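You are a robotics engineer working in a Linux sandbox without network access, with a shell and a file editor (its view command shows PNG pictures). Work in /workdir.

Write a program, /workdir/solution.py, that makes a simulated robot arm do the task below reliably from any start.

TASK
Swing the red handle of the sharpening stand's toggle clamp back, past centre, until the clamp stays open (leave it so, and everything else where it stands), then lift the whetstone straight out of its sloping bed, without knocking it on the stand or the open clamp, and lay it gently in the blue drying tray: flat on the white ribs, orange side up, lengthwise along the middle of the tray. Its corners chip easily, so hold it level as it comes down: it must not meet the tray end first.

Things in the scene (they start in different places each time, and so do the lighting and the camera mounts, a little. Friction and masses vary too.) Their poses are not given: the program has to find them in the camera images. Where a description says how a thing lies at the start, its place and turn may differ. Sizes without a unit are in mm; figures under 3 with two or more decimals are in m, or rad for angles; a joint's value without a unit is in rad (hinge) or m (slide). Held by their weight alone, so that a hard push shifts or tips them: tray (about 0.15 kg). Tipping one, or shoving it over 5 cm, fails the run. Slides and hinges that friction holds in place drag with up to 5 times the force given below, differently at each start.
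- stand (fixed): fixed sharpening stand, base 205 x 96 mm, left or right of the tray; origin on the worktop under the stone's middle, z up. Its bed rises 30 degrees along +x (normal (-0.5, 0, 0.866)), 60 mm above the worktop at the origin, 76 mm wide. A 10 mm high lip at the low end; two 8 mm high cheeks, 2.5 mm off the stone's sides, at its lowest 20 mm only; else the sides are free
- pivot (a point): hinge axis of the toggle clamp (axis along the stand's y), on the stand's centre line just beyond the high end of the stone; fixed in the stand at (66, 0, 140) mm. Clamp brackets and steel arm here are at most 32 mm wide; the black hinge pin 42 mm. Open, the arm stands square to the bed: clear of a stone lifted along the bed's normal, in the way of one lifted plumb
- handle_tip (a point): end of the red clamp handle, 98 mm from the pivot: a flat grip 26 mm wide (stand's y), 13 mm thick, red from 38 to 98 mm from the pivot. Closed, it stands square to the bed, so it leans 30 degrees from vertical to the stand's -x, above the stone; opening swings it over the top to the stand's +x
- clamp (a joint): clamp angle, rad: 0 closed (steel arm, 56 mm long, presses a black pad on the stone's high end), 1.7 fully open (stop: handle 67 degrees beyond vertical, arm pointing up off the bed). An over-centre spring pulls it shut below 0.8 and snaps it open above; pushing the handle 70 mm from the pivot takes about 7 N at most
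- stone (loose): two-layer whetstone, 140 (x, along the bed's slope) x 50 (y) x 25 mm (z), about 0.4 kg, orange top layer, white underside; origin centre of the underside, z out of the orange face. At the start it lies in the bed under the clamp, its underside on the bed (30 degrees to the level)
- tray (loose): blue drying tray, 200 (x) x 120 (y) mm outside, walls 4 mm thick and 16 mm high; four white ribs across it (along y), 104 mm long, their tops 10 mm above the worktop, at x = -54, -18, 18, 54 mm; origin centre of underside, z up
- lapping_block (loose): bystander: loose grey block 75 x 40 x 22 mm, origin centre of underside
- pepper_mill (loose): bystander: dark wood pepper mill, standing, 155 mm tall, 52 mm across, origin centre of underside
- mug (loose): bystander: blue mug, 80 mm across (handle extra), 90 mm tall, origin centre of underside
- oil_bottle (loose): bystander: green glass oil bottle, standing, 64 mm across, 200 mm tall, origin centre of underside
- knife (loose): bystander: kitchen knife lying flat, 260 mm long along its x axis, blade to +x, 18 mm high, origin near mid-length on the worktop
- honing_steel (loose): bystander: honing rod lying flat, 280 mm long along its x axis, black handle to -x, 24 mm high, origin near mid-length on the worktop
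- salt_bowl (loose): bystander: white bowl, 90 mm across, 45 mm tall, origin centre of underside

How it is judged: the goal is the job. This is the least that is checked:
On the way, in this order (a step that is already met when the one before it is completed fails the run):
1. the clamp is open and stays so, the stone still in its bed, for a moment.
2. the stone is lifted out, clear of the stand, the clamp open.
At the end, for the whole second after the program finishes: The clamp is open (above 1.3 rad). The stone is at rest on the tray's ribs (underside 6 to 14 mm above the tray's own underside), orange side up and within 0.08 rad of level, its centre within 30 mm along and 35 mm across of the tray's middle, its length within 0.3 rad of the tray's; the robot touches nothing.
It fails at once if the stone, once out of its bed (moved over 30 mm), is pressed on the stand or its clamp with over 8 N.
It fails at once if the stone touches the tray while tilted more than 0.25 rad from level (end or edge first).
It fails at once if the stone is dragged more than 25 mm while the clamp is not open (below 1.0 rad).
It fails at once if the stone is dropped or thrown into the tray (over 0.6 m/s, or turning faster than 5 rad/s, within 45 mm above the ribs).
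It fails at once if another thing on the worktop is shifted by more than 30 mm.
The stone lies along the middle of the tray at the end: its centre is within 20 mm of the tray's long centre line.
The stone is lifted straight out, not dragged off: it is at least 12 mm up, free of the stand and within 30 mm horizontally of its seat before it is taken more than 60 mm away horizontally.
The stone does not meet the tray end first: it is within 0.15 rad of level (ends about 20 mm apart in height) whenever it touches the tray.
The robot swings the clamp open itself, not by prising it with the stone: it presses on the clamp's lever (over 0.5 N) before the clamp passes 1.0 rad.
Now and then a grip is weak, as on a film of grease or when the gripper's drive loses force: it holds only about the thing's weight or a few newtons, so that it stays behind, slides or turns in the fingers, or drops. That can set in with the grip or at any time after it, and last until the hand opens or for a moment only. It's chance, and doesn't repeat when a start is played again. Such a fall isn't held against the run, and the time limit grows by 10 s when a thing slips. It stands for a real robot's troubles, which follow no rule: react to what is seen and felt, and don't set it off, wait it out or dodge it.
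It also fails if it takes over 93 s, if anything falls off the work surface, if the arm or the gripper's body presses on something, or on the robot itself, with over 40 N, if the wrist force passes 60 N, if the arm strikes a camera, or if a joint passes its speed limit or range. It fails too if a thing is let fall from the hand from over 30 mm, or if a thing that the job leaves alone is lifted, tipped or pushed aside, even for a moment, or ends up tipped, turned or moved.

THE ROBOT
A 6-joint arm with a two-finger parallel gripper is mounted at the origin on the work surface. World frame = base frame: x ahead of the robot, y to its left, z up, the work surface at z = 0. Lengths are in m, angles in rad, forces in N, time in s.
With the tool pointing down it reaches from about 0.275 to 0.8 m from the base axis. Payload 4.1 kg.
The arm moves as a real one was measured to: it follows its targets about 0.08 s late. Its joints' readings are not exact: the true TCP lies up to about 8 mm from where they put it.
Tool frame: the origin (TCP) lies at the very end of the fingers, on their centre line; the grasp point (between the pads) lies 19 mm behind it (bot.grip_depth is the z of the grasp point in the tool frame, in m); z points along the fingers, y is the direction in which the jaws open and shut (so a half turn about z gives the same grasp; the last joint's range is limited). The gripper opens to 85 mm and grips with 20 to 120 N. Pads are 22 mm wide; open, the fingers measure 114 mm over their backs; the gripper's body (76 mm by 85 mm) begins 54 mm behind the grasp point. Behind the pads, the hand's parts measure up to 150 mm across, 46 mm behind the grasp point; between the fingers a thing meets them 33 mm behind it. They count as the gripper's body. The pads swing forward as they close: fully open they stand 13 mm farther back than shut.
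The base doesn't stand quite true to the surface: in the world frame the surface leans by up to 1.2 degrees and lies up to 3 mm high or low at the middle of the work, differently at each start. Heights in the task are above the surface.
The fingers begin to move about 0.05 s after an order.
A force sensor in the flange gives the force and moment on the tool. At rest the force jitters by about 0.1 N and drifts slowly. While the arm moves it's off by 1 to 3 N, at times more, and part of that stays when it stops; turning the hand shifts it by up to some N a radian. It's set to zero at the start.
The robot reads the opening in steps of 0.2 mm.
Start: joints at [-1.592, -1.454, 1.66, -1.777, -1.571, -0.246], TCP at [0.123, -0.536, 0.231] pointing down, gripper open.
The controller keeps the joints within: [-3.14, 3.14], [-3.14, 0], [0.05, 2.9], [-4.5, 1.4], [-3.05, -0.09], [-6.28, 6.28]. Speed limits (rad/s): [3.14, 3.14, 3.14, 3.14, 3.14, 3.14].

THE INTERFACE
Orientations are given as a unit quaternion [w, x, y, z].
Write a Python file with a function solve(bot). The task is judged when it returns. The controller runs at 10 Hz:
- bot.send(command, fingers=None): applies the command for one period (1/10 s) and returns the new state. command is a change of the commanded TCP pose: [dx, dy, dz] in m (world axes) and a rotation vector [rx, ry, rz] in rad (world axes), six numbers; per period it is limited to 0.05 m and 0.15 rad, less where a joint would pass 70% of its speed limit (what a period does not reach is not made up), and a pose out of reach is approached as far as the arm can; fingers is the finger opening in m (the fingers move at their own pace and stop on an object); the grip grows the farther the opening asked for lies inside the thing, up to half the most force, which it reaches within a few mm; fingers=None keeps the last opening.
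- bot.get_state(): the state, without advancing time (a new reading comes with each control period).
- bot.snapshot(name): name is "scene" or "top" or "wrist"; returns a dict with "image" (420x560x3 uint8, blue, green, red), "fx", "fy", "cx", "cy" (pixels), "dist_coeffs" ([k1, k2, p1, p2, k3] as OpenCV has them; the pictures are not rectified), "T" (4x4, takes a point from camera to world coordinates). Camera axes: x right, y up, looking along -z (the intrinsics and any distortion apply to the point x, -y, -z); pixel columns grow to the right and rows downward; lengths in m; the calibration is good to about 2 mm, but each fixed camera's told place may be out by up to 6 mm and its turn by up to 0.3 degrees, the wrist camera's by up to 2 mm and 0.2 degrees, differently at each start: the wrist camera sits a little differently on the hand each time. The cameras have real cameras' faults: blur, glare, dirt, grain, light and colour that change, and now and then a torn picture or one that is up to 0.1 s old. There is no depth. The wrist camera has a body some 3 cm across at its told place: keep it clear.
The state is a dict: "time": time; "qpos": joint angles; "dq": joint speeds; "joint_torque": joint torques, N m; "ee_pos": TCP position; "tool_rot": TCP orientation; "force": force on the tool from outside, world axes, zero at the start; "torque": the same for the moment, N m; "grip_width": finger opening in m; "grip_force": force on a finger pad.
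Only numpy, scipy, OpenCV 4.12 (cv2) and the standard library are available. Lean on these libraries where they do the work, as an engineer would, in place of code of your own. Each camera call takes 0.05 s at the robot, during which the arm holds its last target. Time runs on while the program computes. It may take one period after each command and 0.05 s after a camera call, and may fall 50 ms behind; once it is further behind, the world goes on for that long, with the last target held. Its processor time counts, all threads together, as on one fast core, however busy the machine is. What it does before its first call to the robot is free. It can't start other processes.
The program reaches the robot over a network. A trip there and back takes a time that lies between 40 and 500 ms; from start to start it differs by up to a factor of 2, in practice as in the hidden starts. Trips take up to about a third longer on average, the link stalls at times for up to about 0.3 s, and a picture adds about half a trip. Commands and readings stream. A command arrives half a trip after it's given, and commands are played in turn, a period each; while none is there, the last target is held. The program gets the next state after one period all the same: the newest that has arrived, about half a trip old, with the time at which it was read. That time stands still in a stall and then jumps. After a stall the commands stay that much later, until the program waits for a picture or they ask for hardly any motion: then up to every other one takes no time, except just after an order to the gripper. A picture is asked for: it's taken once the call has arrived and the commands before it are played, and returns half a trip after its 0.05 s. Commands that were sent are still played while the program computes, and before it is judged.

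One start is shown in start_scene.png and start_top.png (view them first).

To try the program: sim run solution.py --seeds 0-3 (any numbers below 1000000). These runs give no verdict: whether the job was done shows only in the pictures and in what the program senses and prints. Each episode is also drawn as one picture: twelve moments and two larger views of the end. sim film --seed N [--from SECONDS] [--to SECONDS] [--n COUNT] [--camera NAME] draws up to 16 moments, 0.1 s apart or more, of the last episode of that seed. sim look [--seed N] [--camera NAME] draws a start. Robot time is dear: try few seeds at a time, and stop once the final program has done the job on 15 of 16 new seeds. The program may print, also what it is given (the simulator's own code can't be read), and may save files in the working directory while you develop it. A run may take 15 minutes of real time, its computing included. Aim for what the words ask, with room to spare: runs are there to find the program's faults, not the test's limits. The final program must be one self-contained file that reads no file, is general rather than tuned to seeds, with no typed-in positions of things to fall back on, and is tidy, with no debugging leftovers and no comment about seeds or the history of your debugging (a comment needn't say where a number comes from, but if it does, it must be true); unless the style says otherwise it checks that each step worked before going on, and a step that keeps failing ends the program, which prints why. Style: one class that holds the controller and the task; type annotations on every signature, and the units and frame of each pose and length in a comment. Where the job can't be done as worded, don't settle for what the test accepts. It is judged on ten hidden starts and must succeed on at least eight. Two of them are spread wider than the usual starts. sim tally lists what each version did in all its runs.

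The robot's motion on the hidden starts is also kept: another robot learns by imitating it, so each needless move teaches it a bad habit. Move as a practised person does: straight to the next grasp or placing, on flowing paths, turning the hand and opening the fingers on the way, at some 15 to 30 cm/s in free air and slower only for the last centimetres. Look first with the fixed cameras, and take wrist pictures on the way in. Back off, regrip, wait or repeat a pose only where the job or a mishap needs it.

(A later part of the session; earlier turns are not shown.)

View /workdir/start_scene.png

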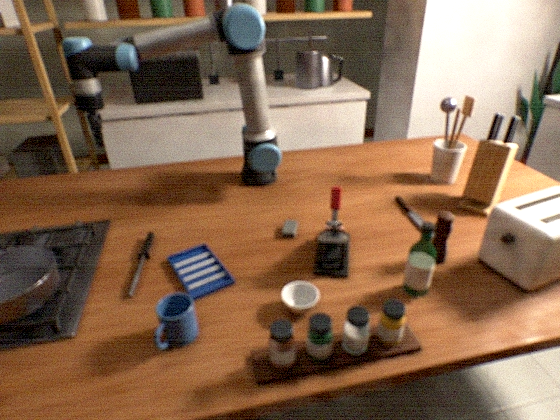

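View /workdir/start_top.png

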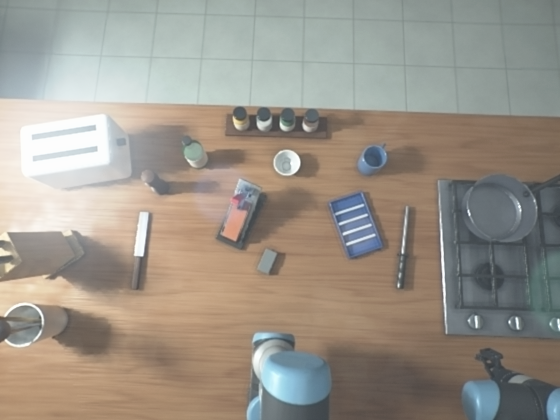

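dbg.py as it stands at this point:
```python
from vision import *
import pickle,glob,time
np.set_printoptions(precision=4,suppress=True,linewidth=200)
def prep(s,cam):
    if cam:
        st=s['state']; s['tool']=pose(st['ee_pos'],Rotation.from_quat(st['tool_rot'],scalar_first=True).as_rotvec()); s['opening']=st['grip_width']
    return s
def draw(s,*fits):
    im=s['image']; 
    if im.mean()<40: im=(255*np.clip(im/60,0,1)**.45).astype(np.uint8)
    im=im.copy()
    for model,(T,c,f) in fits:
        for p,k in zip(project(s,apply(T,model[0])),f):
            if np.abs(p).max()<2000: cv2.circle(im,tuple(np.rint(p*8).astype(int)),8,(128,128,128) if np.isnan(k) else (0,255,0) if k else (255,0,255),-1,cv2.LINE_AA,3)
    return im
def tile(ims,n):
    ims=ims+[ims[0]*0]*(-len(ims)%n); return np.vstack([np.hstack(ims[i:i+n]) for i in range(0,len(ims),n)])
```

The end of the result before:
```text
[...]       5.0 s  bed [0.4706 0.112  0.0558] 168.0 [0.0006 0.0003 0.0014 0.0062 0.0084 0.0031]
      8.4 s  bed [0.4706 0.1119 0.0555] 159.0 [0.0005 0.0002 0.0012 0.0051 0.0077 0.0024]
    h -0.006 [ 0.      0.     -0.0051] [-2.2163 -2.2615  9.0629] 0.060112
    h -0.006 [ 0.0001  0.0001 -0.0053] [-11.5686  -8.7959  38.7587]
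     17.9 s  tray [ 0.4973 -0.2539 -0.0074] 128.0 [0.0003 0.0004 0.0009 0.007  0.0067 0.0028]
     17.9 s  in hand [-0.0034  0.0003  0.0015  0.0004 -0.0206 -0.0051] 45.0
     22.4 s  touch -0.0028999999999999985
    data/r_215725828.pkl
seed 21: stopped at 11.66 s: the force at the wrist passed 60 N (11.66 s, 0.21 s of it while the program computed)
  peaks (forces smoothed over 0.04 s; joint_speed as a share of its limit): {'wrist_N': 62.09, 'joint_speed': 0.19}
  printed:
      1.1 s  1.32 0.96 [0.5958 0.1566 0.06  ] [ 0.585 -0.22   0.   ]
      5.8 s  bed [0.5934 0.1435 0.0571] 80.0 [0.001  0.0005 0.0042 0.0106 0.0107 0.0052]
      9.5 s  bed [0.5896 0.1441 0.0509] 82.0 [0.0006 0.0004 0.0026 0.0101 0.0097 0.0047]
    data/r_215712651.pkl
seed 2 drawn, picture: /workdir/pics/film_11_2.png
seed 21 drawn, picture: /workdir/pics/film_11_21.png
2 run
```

```bash
cd /workdir; cat > tr.py <<'E'
from dbg import *
import sys
L=pickle.load(open(sys.argv[1],'rb'))
for a,b in zip(sys.argv[2::2],sys.argv[3::2]):
  for s,T,f in L['states']:
    if float(a)<=s['time']<=float(b): print('%.2f'%s['time'],(s['ee_pos']*1e3).round(1),(T[:3,3]*1e3).round(1),s['force'].round(1),s['torque'].round(2),'%.1f %.1f'%(s['grip_width']*1e3,s['grip_force']),f)
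  print()
E
cat > show.py <<'E'
from dbg import *
import sys
ims=[]
for n in sys.argv[1:]:
    L=pickle.load(open(n,'rb'))
    for s in L['snaps']:
        if s['tag']=='wrist': ims.append(draw(s,*[(f[1],f[4]) for f in L['fits'] if f[0]['image'].shape==s['image'].shape and np.array_equal(f[0]['image'],s['image'])]))
if len(ims)>12: ims=[cv2.resize(i,None,fx=.8,fy=.8,interpolation=cv2.INTER_AREA) for i in ims]
cv2.imwrite('m.png',tile(ims,4 if len(ims)>12 else 3))
E
python3 tr.py data/r_215725828.pkl 5 8 11.5 16 20.5 25; python3 tr.py data/r_215712651.pkl 10.6 12; python3 show.py data/r_215725828.pkl data/r_215712651.pkl
```

View /workdir/m.png

View /workdir/pics/film_11_2.png

```text
5.17 [418.3 139.6 215.9] [419.3 139.1 215.2] [0.3 1.  0.2] [0.16 0.6  0.01] 8.0 0.0 None
5.28 [418.3 139.6 215.9] [423.4 137.  212.5] [0.3 0.6 0.3] [0.16 0.6  0.01] 8.0 0.0 None
5.38 [418.3 139.5 215.8] [431.6 132.8 207. ] [0.2 0.8 0.1] [0.16 0.61 0.  ] 8.0 0.0 None
5.47 [419.  139.2 215.4] [442.8 127.  199.6] [0.3 0.7 0.2] [0.15 0.6  0.01] 8.0 0.0 None
5.54 [419.7 138.9 215. ] [454.8 121.  191.9] [-1.2  1.2  1. ] [ 0.17  0.62 -0.  ] 8.0 0.0 None
5.65 [424.1 136.8 212.3] [465.7 115.6 186.1] [-1.1  1.9  0.7] [ 0.18  0.64 -0.01] 8.0 0.0 None
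5.78 [434.6 131.5 205.4] [474.6 111.5 183.9] [-0.6  0.9  1.7] [ 0.18  0.65 -0.01] 8.0 0.0 None
5.89 [447.7 124.8 196.7] [481.6 108.7 185.5] [-0.2  0.5  0.8] [ 0.18  0.69 -0.01] 8.0 0.0 None
5.98 [458.2 119.4 190.2] [488.  106.5 189.3] [-0.5  1.3  0.1] [ 0.2   0.75 -0.01] 8.0 0.0 None
6.08 [466.  115.5 186.1] [495.2 104.1 193.4] [-1.7  1.5  1. ] [ 0.21  0.81 -0.03] 8.0 0.0 None
6.17 [473.4 112.1 184.4] [503.5 101.4 196.9] [-0.8  1.2  0. ] [ 0.21  0.82 -0.02] 8.0 0.0 None
6.27 [480.6 109.1 185.4] [512.5  98.4 199.3] [-0.5 -0.  -0.4] [ 0.22  0.81 -0.  ] 8.0 0.0 None
6.38 [488.3 106.4 189.3] [521.8  95.4 200.6] [-14.4   4.5   1.8] [ 0.69  3.31 -0.23] 8.0 4.6 None
6.47 [494.8 104.3 193. ] [531.1  92.3 200.6] [-13.7   2.8   5.7] [ 0.22  2.96 -0.44] 8.0 4.6 None
6.58 [503.1 101.5 196.7] [540.4  89.2 199.4] [-11.7   1.    5.6] [-0.06  2.47 -0.51] 8.0 4.2 None
6.64 [509.1  99.5 198.7] [549.5  86.2 196.9] [-11.2   0.7   6.2] [-0.18  2.12 -0.52] 8.0 3.8 None
6.78 [521.6  95.4 200.9] [556.6  83.9 194.5] [-6.9  1.   5.8] [-0.25  1.49 -0.43] 8.0 2.9 None
6.87 [530.2  92.5 201. ] [558.5  83.3 194.9] [-5.   0.6  6. ] [-0.2   1.18 -0.36] 8.0 2.2 None
6.96 [538.7  89.7 200. ] [553.4  84.9 199.7] [-3.5  0.9  4.5] [-0.15  0.92 -0.26] 8.0 1.6 None
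7.08 [549.7  86.1 197.1] [542.9  88.4 206.9] [-1.6  1.1  1.9] [ 0.08  0.74 -0.08] 8.0 0.5 None
7.17 [555.6  84.1 194.9] [530.1  92.6 211.8] [0.1 1.4 0.2] [ 0.19  0.74 -0.01] 8.0 0.0 None
7.29 [556.9  83.7 195.8] [516.6  97.1 211.8] [-0.4  0.6  0.2] [ 0.19  0.74 -0.01] 8.0 0.0 0.078
7.38 [552.   85.3 200.1] [502.7 101.6 207.7] [ 0.3  1.1 -0.5] [ 0.19  0.74 -0.01] 8.0 0.0 0.078
7.48 [541.9  88.7 206.8] [489.  106.1 201.2] [0.4 0.8 0.2] [ 0.21  0.73 -0.01] 8.0 0.0 0.078
7.58 [529.4  92.9 211.3] [476.5 110.3 193.7] [0.7 0.7 1.8] [ 0.19  0.74 -0.  ] 11.5 0.0 0.078
7.68 [515.9  97.4 211.3] [466.5 113.6 187. ] [ 0.2 -0.   1.3] [0.2  0.74 0.  ] 26.3 0.0 0.078
7.78 [502.1 101.9 207.2] [460.3 115.6 182.6] [-1.3  1.3  0.2] [ 0.21  0.78 -0.01] 41.3 0.0 0.078
7.84 [494.1 104.6 203.6] [457.8 116.4 180.8] [-1.3 -0.4 -0. ] [0.22 0.81 0.  ] 49.9 0.0 0.078
7.97 [477.2 110.1 194.1] [457.3 116.6 180.4] [-0.8  0.9  0.9] [0.22 0.84 0.  ] 69.4 0.0 0.078

11.58 [472.  111.5  53. ] [472.3 111.3  52.4] [-0.4  0.8  0.3] [ 0.21  0.79 -0.  ] 59.9 0.0 None
11.68 [472.1 111.4  52.9] [472.4 111.3  52.2] [-1.   0.7  0.7] [ 0.21  0.79 -0.01] 59.9 0.0 None
11.78 [472.1 111.4  52.7] [472.5 111.3  52. ] [-0.6  1.1  0.8] [ 0.21  0.79 -0.01] 59.9 0.0 None
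11.88 [472.2 111.4  52.5] [472.6 111.2  51.9] [-0.3  1.   0.9] [ 0.22  0.79 -0.01] 59.9 0.0 None
11.97 [472.3 111.3  52.4] [472.7 111.2  51.7] [-0.2  1.   1. ] [ 0.21  0.78 -0.  ] 59.9 0.0 None
12.08 [472.4 111.3  52.2] [472.8 111.2  51.5] [-0.4  0.9  0.9] [0.21 0.79 0.  ] 59.9 0.0 None
12.18 [472.5 111.3  52. ] [472.9 111.1  51.3] [-0.3  1.1  0.7] [ 0.21  0.78 -0.01] 59.9 0.0 None
12.28 [472.6 111.2  51.8] [473.  111.1  51.2] [-0.5  0.8  0.8] [ 0.21  0.79 -0.  ] 59.9 0.0 None
12.38 [472.7 111.2  51.6] [473.1 111.1  51. ] [-0.4  0.9  0.8] [ 0.21  0.79 -0.01] 59.9 0.0 None
12.47 [472.8 111.2  51.5] [473.2 111.   50.8] [-0.5  0.9  0.7] [0.21 0.78 0.01] 59.9 0.0 None
12.56 [472.9 111.1  51.3] [473.3 111.   50.6] [-0.5  1.   0.8] [0.22 0.79 0.  ] 59.9 0.0 None
12.68 [473.  111.1  51.1] [473.4 111.   50.5] [-0.5  0.9  0.8] [ 0.21  0.79 -0.  ] 59.9 0.0 None
12.78 [473.1 111.1  51. ] [473.5 111.   50.3] [-7.5  1.1  7.4] [ 0.17  1.55 -0.1 ] 60.1 4.6 None
12.88 [473.1 111.1  51. ] [473.5 111.   50.3] [-13.8   1.3  13. ] [ 0.05  2.25 -0.3 ] 60.1 8.5 None
12.99 [473.2 111.1  50.9] [473.5 111.   50.3] [-21.6   1.7  20.4] [-0.1   3.18 -0.58] 60.1 13.6 None
13.04 [473.2 111.1  50.9] [473.5 111.   50.3] [-25.    2.1  23.3] [-0.17  3.56 -0.7 ] 60.1 15.7 None
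13.12 [473.2 111.1  50.9] [473.5 111.   50.3] [-30.6   2.7  28.4] [-0.28  4.19 -0.89] 60.1 19.2 None
13.29 [473.2 111.1  50.9] [473.5 111.   50.3] [-31.1   2.4  28.8] [-0.34  4.28 -0.94] 60.1 19.5 None
13.38 [473.2 111.1  50.9] [473.5 111.   50.3] [-31.    2.4  28.5] [-0.33  4.26 -0.94] 60.1 19.4 None
13.46 [473.2 111.1  50.9] [473.5 111.   50.3] [-31.2   2.2  28.5] [-0.34  4.27 -0.94] 60.1 19.4 None
13.57 [473.2 111.1  50.9] [472.8 111.2  51.4] [-31.1   2.2  28.5] [-0.34  4.27 -0.95] 60.1 19.4 0.078
13.68 [473.2 111.1  50.9] [470.3 112.   56.1] [-31.3   2.3  28.6] [-0.33  4.26 -0.94] 60.1 19.4 0.078
13.75 [473.2 111.1  50.9] [465.3 113.7  65.3] [-31.2   2.5  28.8] [-0.34  4.27 -0.94] 60.1 19.4 0.078
13.82 [473.2 111.1  50.9] [458.9 115.8  77.2] [-30.5   1.9  28. ] [-0.33  4.17 -0.92] 60.1 19.1 0.078
13.96 [472.6 111.2  51.7] [454.  117.5  86.2] [-0.1  1.4  0.1] [ 0.21  0.79 -0.01] 75.1 0.0 0.078
14.03 [471.1 111.7  54.5] [453.4 117.7  87.5] [ 0.1  0.6 -1. ] [ 0.21  0.79 -0.  ] 78.0 0.0 0.078
14.18 [464.2 114.   67.1] [456.7 116.6  81.3] [ 0.2  1.  -0. ] [ 0.21  0.79 -0.  ] 78.0 0.0 0.078
14.29 [458.1 116.2  79. ] [461.8 114.9  71.9] [-0.1  1.7 -0.6] [ 0.22  0.77 -0.  ] 78.0 0.0 0.078
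14.32 [456.4 116.8  82.1] [466.2 113.4  63.7] [-0.1  1.9  0.2] [ 0.21  0.8  -0.01] 78.0 0.0 0.078
14.48 [454.6 117.5  86.1] [469.2 112.4  58.1] [-0.9  1.1  1.3] [0.21 0.77 0.  ] 78.0 0.0 0.078
14.54 [456.1 116.9  83.1] [471.  111.8  54.8] [-1.8  1.   0.8] [ 0.21  0.79 -0.01] 78.0 0.0 0.078
14.68 [462.  114.9  71.7] [471.9 111.5  53.2] [-0.4  1.6  0.7] [ 0.21  0.79 -0.01] 78.0 0.0 0.078
14.78 [466.4 113.3  63.2] [472.  111.4  52.9] [-1.1  1.4  0.5] [ 0.21  0.79 -0.02] 78.0 0.0 0.078
14.85 [468.5 112.6  59.3] [472.  111.4  52.9] [-0.4  1.3 -0.1] [ 0.21  0.78 -0.01] 78.0 0.0 0.04
14.98 [471.  111.7  54.6] [472.  111.4  52.9] [-1.   1.3  0.7] [ 0.2   0.79 -0.01] 78.0 0.0 0.04
15.05 [471.6 111.5  53.6] [472.  111.4  52.9] [-0.6  1.6  0.7] [ 0.21  0.79 -0.02] 78.0 0.0 0.04
15.18 [472.  111.4  52.9] [472.  111.4  52.9] [-1.   1.8  0.4] [ 0.2   0.78 -0.01] 74.5 0.0 0.04
15.28 [472.  111.4  52.9] [472.  111.4  52.9] [-1.2  1.6  0.9] [ 0.2   0.78 -0.01] 59.2 0.0 0.04
15.38 [472.1 111.6  53.2] [472.  111.4  52.9] [-12.5   5.7  15.1] [0.57 1.55 0.07] 49.1 61.3 0.04
15.46 [472.1 111.6  53.2] [471.8 111.5  53.4] [-8.4  3.8  9.5] [ 0.36  1.41 -0.04] 49.1 61.0 None
15.58 [472.1 111.6  53.2] [470.8 111.8  55.5] [-8.3  3.7  9.6] [ 0.36  1.39 -0.03] 49.1 61.0 None
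15.68 [472.1 111.6  53.2] [468.6 112.6  60.3] [-8.2  3.7  9.6] [ 0.36  1.4  -0.04] 49.1 61.0 None
15.76 [472.1 111.6  53.3] [464.7 113.9  68.4] [-3.2  3.6  5.1] [0.45 0.81 0.12] 49.1 60.9 None
15.88 [471.6 111.6  53.8] [459.6 114.9  79.1] [ 2.8  1.5 -2.8] [0.27 0.43 0.08] 49.1 62.5 None
15.98 [470.3 112.   56.2] [455.6 112.2  89.8] [ 2.3  1.2 -3.6] [0.37 0.7  0.09] 49.1 62.5 None

20.54 [ 500.4 -254.9    4.6] [ 500.6 -255.1    3.7] [ 0.2  1.1 -4.5] [-0.03  0.06 -0.01] 49.1 66.0 None
20.68 [ 500.4 -254.9    4.2] [ 500.6 -255.1    3.4] [-0.1  1.3 -4.3] [-0.04  0.05 -0.  ] 49.1 66.0 None
20.76 [ 500.4 -254.9    3.9] [ 500.6 -255.1    3.1] [-0.1  1.2 -4.1] [-0.03  0.05 -0.01] 49.1 66.0 None
20.88 [ 500.4 -254.9    3.6] [ 500.6 -255.     2.8] [ 0.   1.1 -4.2] [-0.02  0.06 -0.  ] 49.1 66.0 None
20.94 [ 500.4 -254.9    3.4] [ 500.6 -255.     2.5] [-0.3  1.1 -4.2] [-0.02  0.05 -0.01] 49.1 66.0 None
21.05 [ 500.4 -254.9    3.1] [ 500.6 -255.     2.2] [-0.   1.6 -3.9] [-0.04  0.06 -0.  ] 49.1 66.0 None
21.13 [ 500.4 -254.8    2.8] [ 500.6 -255.     1.9] [-0.2  1.2 -4.1] [-0.03  0.06 -0.  ] 49.1 66.0 None
21.27 [ 500.4 -254.8    2.4] [ 500.6 -255.     1.6] [-0.2  1.2 -4.1] [-0.04  0.06 -0.  ] 49.1 66.0 None
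21.35 [ 500.4 -254.8    2.2] [ 500.6 -255.     1.3] [-0.1  1.4 -4. ] [-0.02  0.06 -0.  ] 49.1 66.0 None
21.48 [ 500.4 -254.8    1.8] [ 500.6 -255.     1. ] [-0.1  1.3 -4. ] [-0.02  0.05 -0.  ] 49.1 66.0 None
21.57 [ 500.4 -254.8    1.5] [ 500.6 -255.     0.7] [ 0.   1.2 -4.1] [-0.03  0.06 -0.01] 49.1 66.0 None
21.66 [ 500.4 -254.8    1.2] [ 500.6 -255.     0.4] [ 0.1  1.1 -3.8] [-0.04  0.06 -0.  ] 49.1 66.0 None
21.77 [ 500.4 -254.8    0.9] [ 500.6 -255.     0.1] [-0.1  1.2 -3.8] [-0.04  0.06 -0.02] 49.1 66.0 None
21.86 [ 500.4 -254.8    0.6] [ 500.6 -255.    -0.2] [ 0.2  1.  -3.7] [-0.03  0.06  0.  ] 49.1 66.0 None
21.96 [ 500.4 -254.8    0.3] [ 500.6 -255.    -0.5] [ 0.2  0.7 -3.9] [-0.03  0.06  0.  ] 49.1 66.0 None
22.07 [ 500.4 -254.8   -0. ] [ 500.6 -255.    -0.8] [ 0.4  0.6 -4.1] [-0.03  0.06 -0.01] 49.1 66.0 None
22.14 [ 500.4 -254.8   -0.2] [ 500.6 -255.    -1.1] [ 0.   1.  -3.9] [-0.04  0.06 -0.01] 49.1 66.0 None
22.27 [ 500.4 -254.8   -0.5] [ 500.6 -255.    -1.4] [-0.3  1.5 -0.2] [ 0.16  0.35 -0.03] 49.1 66.2 None
22.36 [ 500.5 -254.9   -0.7] [ 500.6 -255.    -1.7] [-0.6  1.9  1.3] [ 0.28  0.53 -0.04] 49.1 66.4 None
22.44 [ 500.5 -254.9   -0.8] [ 500.6 -255.    -1.7] [-1.   1.7  3.1] [ 0.37  0.71 -0.05] 49.1 66.6 None
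22.56 [ 500.6 -255.    -1. ] [ 500.6 -255.    -1.7] [-1.8  2.7  6.8] [ 0.56  1.04 -0.05] 49.1 67.1 None
22.67 [ 500.7 -255.1   -1.1] [ 500.6 -255.    -1.7] [-3.   3.4 11.2] [ 0.7   1.35 -0.03] 49.1 67.6 None
22.77 [ 500.8 -255.2   -1.1] [ 500.6 -255.    -1.7] [-3.6  3.3 13.9] [ 0.8   1.53 -0.01] 49.1 67.9 None
22.88 [ 500.8 -255.2   -1.1] [ 500.6 -255.    -1.7] [-3.7  3.7 13.5] [ 0.8   1.52 -0.02] 49.1 68.0 None
22.97 [ 500.8 -255.2   -1.1] [ 500.6 -255.    -1.7] [-3.5  3.4 13.7] [ 0.81  1.51 -0.01] 49.1 68.0 None
23.06 [ 500.8 -255.2   -1.1] [ 500.6 -255.    -1.7] [-3.7  3.3 13.7] [ 0.8   1.52 -0.02] 49.1 68.0 0.066
23.15 [ 500.8 -255.2   -1.1] [ 500.6 -255.    -1.7] [-3.6  3.4 13.7] [ 0.8   1.51 -0.01] 49.1 68.0 0.066
23.26 [ 500.8 -255.2   -1.1] [ 500.6 -255.    -1.7] [-3.8  3.5 13.6] [ 0.8   1.52 -0.02] 49.1 68.0 0.066
23.37 [ 500.7 -255.1   -1.2] [ 500.6 -255.    -1.7] [-0.   1.2  0.6] [-0.02  0.05 -0.01] 51.5 0.0 0.066
23.48 [ 500.6 -255.    -1.7] [ 500.6 -255.    -1.2] [-0.2  0.6  0.6] [-0.04  0.04 -0.02] 65.6 0.0 None
23.55 [ 500.6 -255.    -1.7] [ 500.6 -255.     1.2] [-0.2  0.5  0.5] [-0.05  0.04 -0.01] 66.1 0.0 None
23.65 [ 500.6 -255.    -1.7] [ 500.6 -255.1    5.8] [-0.   0.8  0.8] [-0.05  0.05 -0.01] 66.1 0.0 None
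23.77 [ 500.6 -255.    -1.7] [ 500.7 -255.2   12.3] [-0.3  0.8  0.8] [-0.04  0.04 -0.01] 66.1 0.0 None
23.88 [ 500.6 -255.    -0.8] [ 500.7 -255.3   19.5] [-0.1  0.5  0.4] [-0.05  0.05 -0.01] 66.1 0.0 None
23.97 [ 500.5 -255.     1.4] [ 500.8 -255.5   27.9] [-0.5  0.6 -0.8] [-0.03  0.04 -0.01] 66.1 0.0 None
24.07 [ 500.6 -255.1    6.4] [ 500.8 -255.7   38.8] [ 0.3  0.6 -0.6] [-0.04  0.03 -0.01] 66.1 0.0 None
24.18 [ 500.6 -255.2   12.7] [ 500.9 -255.9   52.5] [ 0.7  1.4 -0.4] [-0.03  0.04 -0.  ] 66.1 0.0 None
24.24 [ 500.7 -255.3   17.5] [ 501.  -256.2   68. ] [ 0.1  1.1 -0.3] [-0.03  0.03 -0.01] 66.1 0.0 None
24.37 [ 500.7 -255.5   27.9] [ 501.  -256.4   82.7] [-0.4  0.6 -0.9] [-0.03  0.04 -0.01] 66.1 0.0 None
24.48 [ 500.8 -255.7   39.8] [ 501.1 -256.6   93.7] [0.4 0.4 0. ] [-0.02  0.03  0.  ] 66.1 0.0 None
24.56 [ 500.9 -255.9   51. ] [ 501.1 -256.7   99.4] [ 0.7 -0.1 -0.1] [-0.03  0.04 -0.01] 66.1 0.0 None
24.68 [ 501.  -256.3   68.6] [ 501.1 -256.8  101. ] [ 0.2  0.2 -0.9] [-0.03  0.03  0.  ] 66.1 0.0 None
24.77 [ 501.2 -256.6   82.9] [ 501.1 -256.8  101.1] [ 0.5  1.3 -0.2] [-0.03  0.02 -0.01] 66.1 0.0 None

10.60 [571.  151.1 124.6] [577.2 148.5  73.3] [0.5 1.  0. ] [ 0.26  0.83 -0.04] 59.9 0.0 0.06
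10.72 [568.9 151.6 106.9] [580.5 147.3  67.3] [-0.2  0.1  0.8] [ 0.28  0.88 -0.04] 59.9 0.0 0.06
10.85 [569.2 151.3  93.1] [583.9 146.1  61.2] [ 0.1  0.7 -0.1] [ 0.28  0.86 -0.02] 59.9 0.0 0.06
10.93 [570.5 150.8  86.6] [587.  145.   55.7] [-0.7  1.1  0.7] [ 0.27  0.85 -0.03] 59.9 0.0 0.06
11.03 [573.3 149.9  80.6] [589.2 144.3  51.7] [-0.7  0.4  0.6] [ 0.27  0.82 -0.01] 59.9 0.0 0.06
11.15 [577.1 148.5  73.5] [590.3 143.9  49.7] [ 0.3  0.4 -0.3] [ 0.25  0.8  -0.03] 59.9 0.0 0.06
11.25 [580.4 147.3  67.4] [590.6 143.8  49.2] [0.2 0.4 0.6] [ 0.26  0.82 -0.03] 59.9 0.0 0.06
11.34 [583.4 146.3  62.1] [590.6 143.8  49.2] [0.2 0.7 0.1] [ 0.25  0.81 -0.04] 59.9 0.0 None
11.44 [586.3 145.3  56.9] [590.6 143.8  49.2] [ 0.2  0.3 -0.1] [ 0.26  0.82 -0.03] 59.9 0.0 None
```

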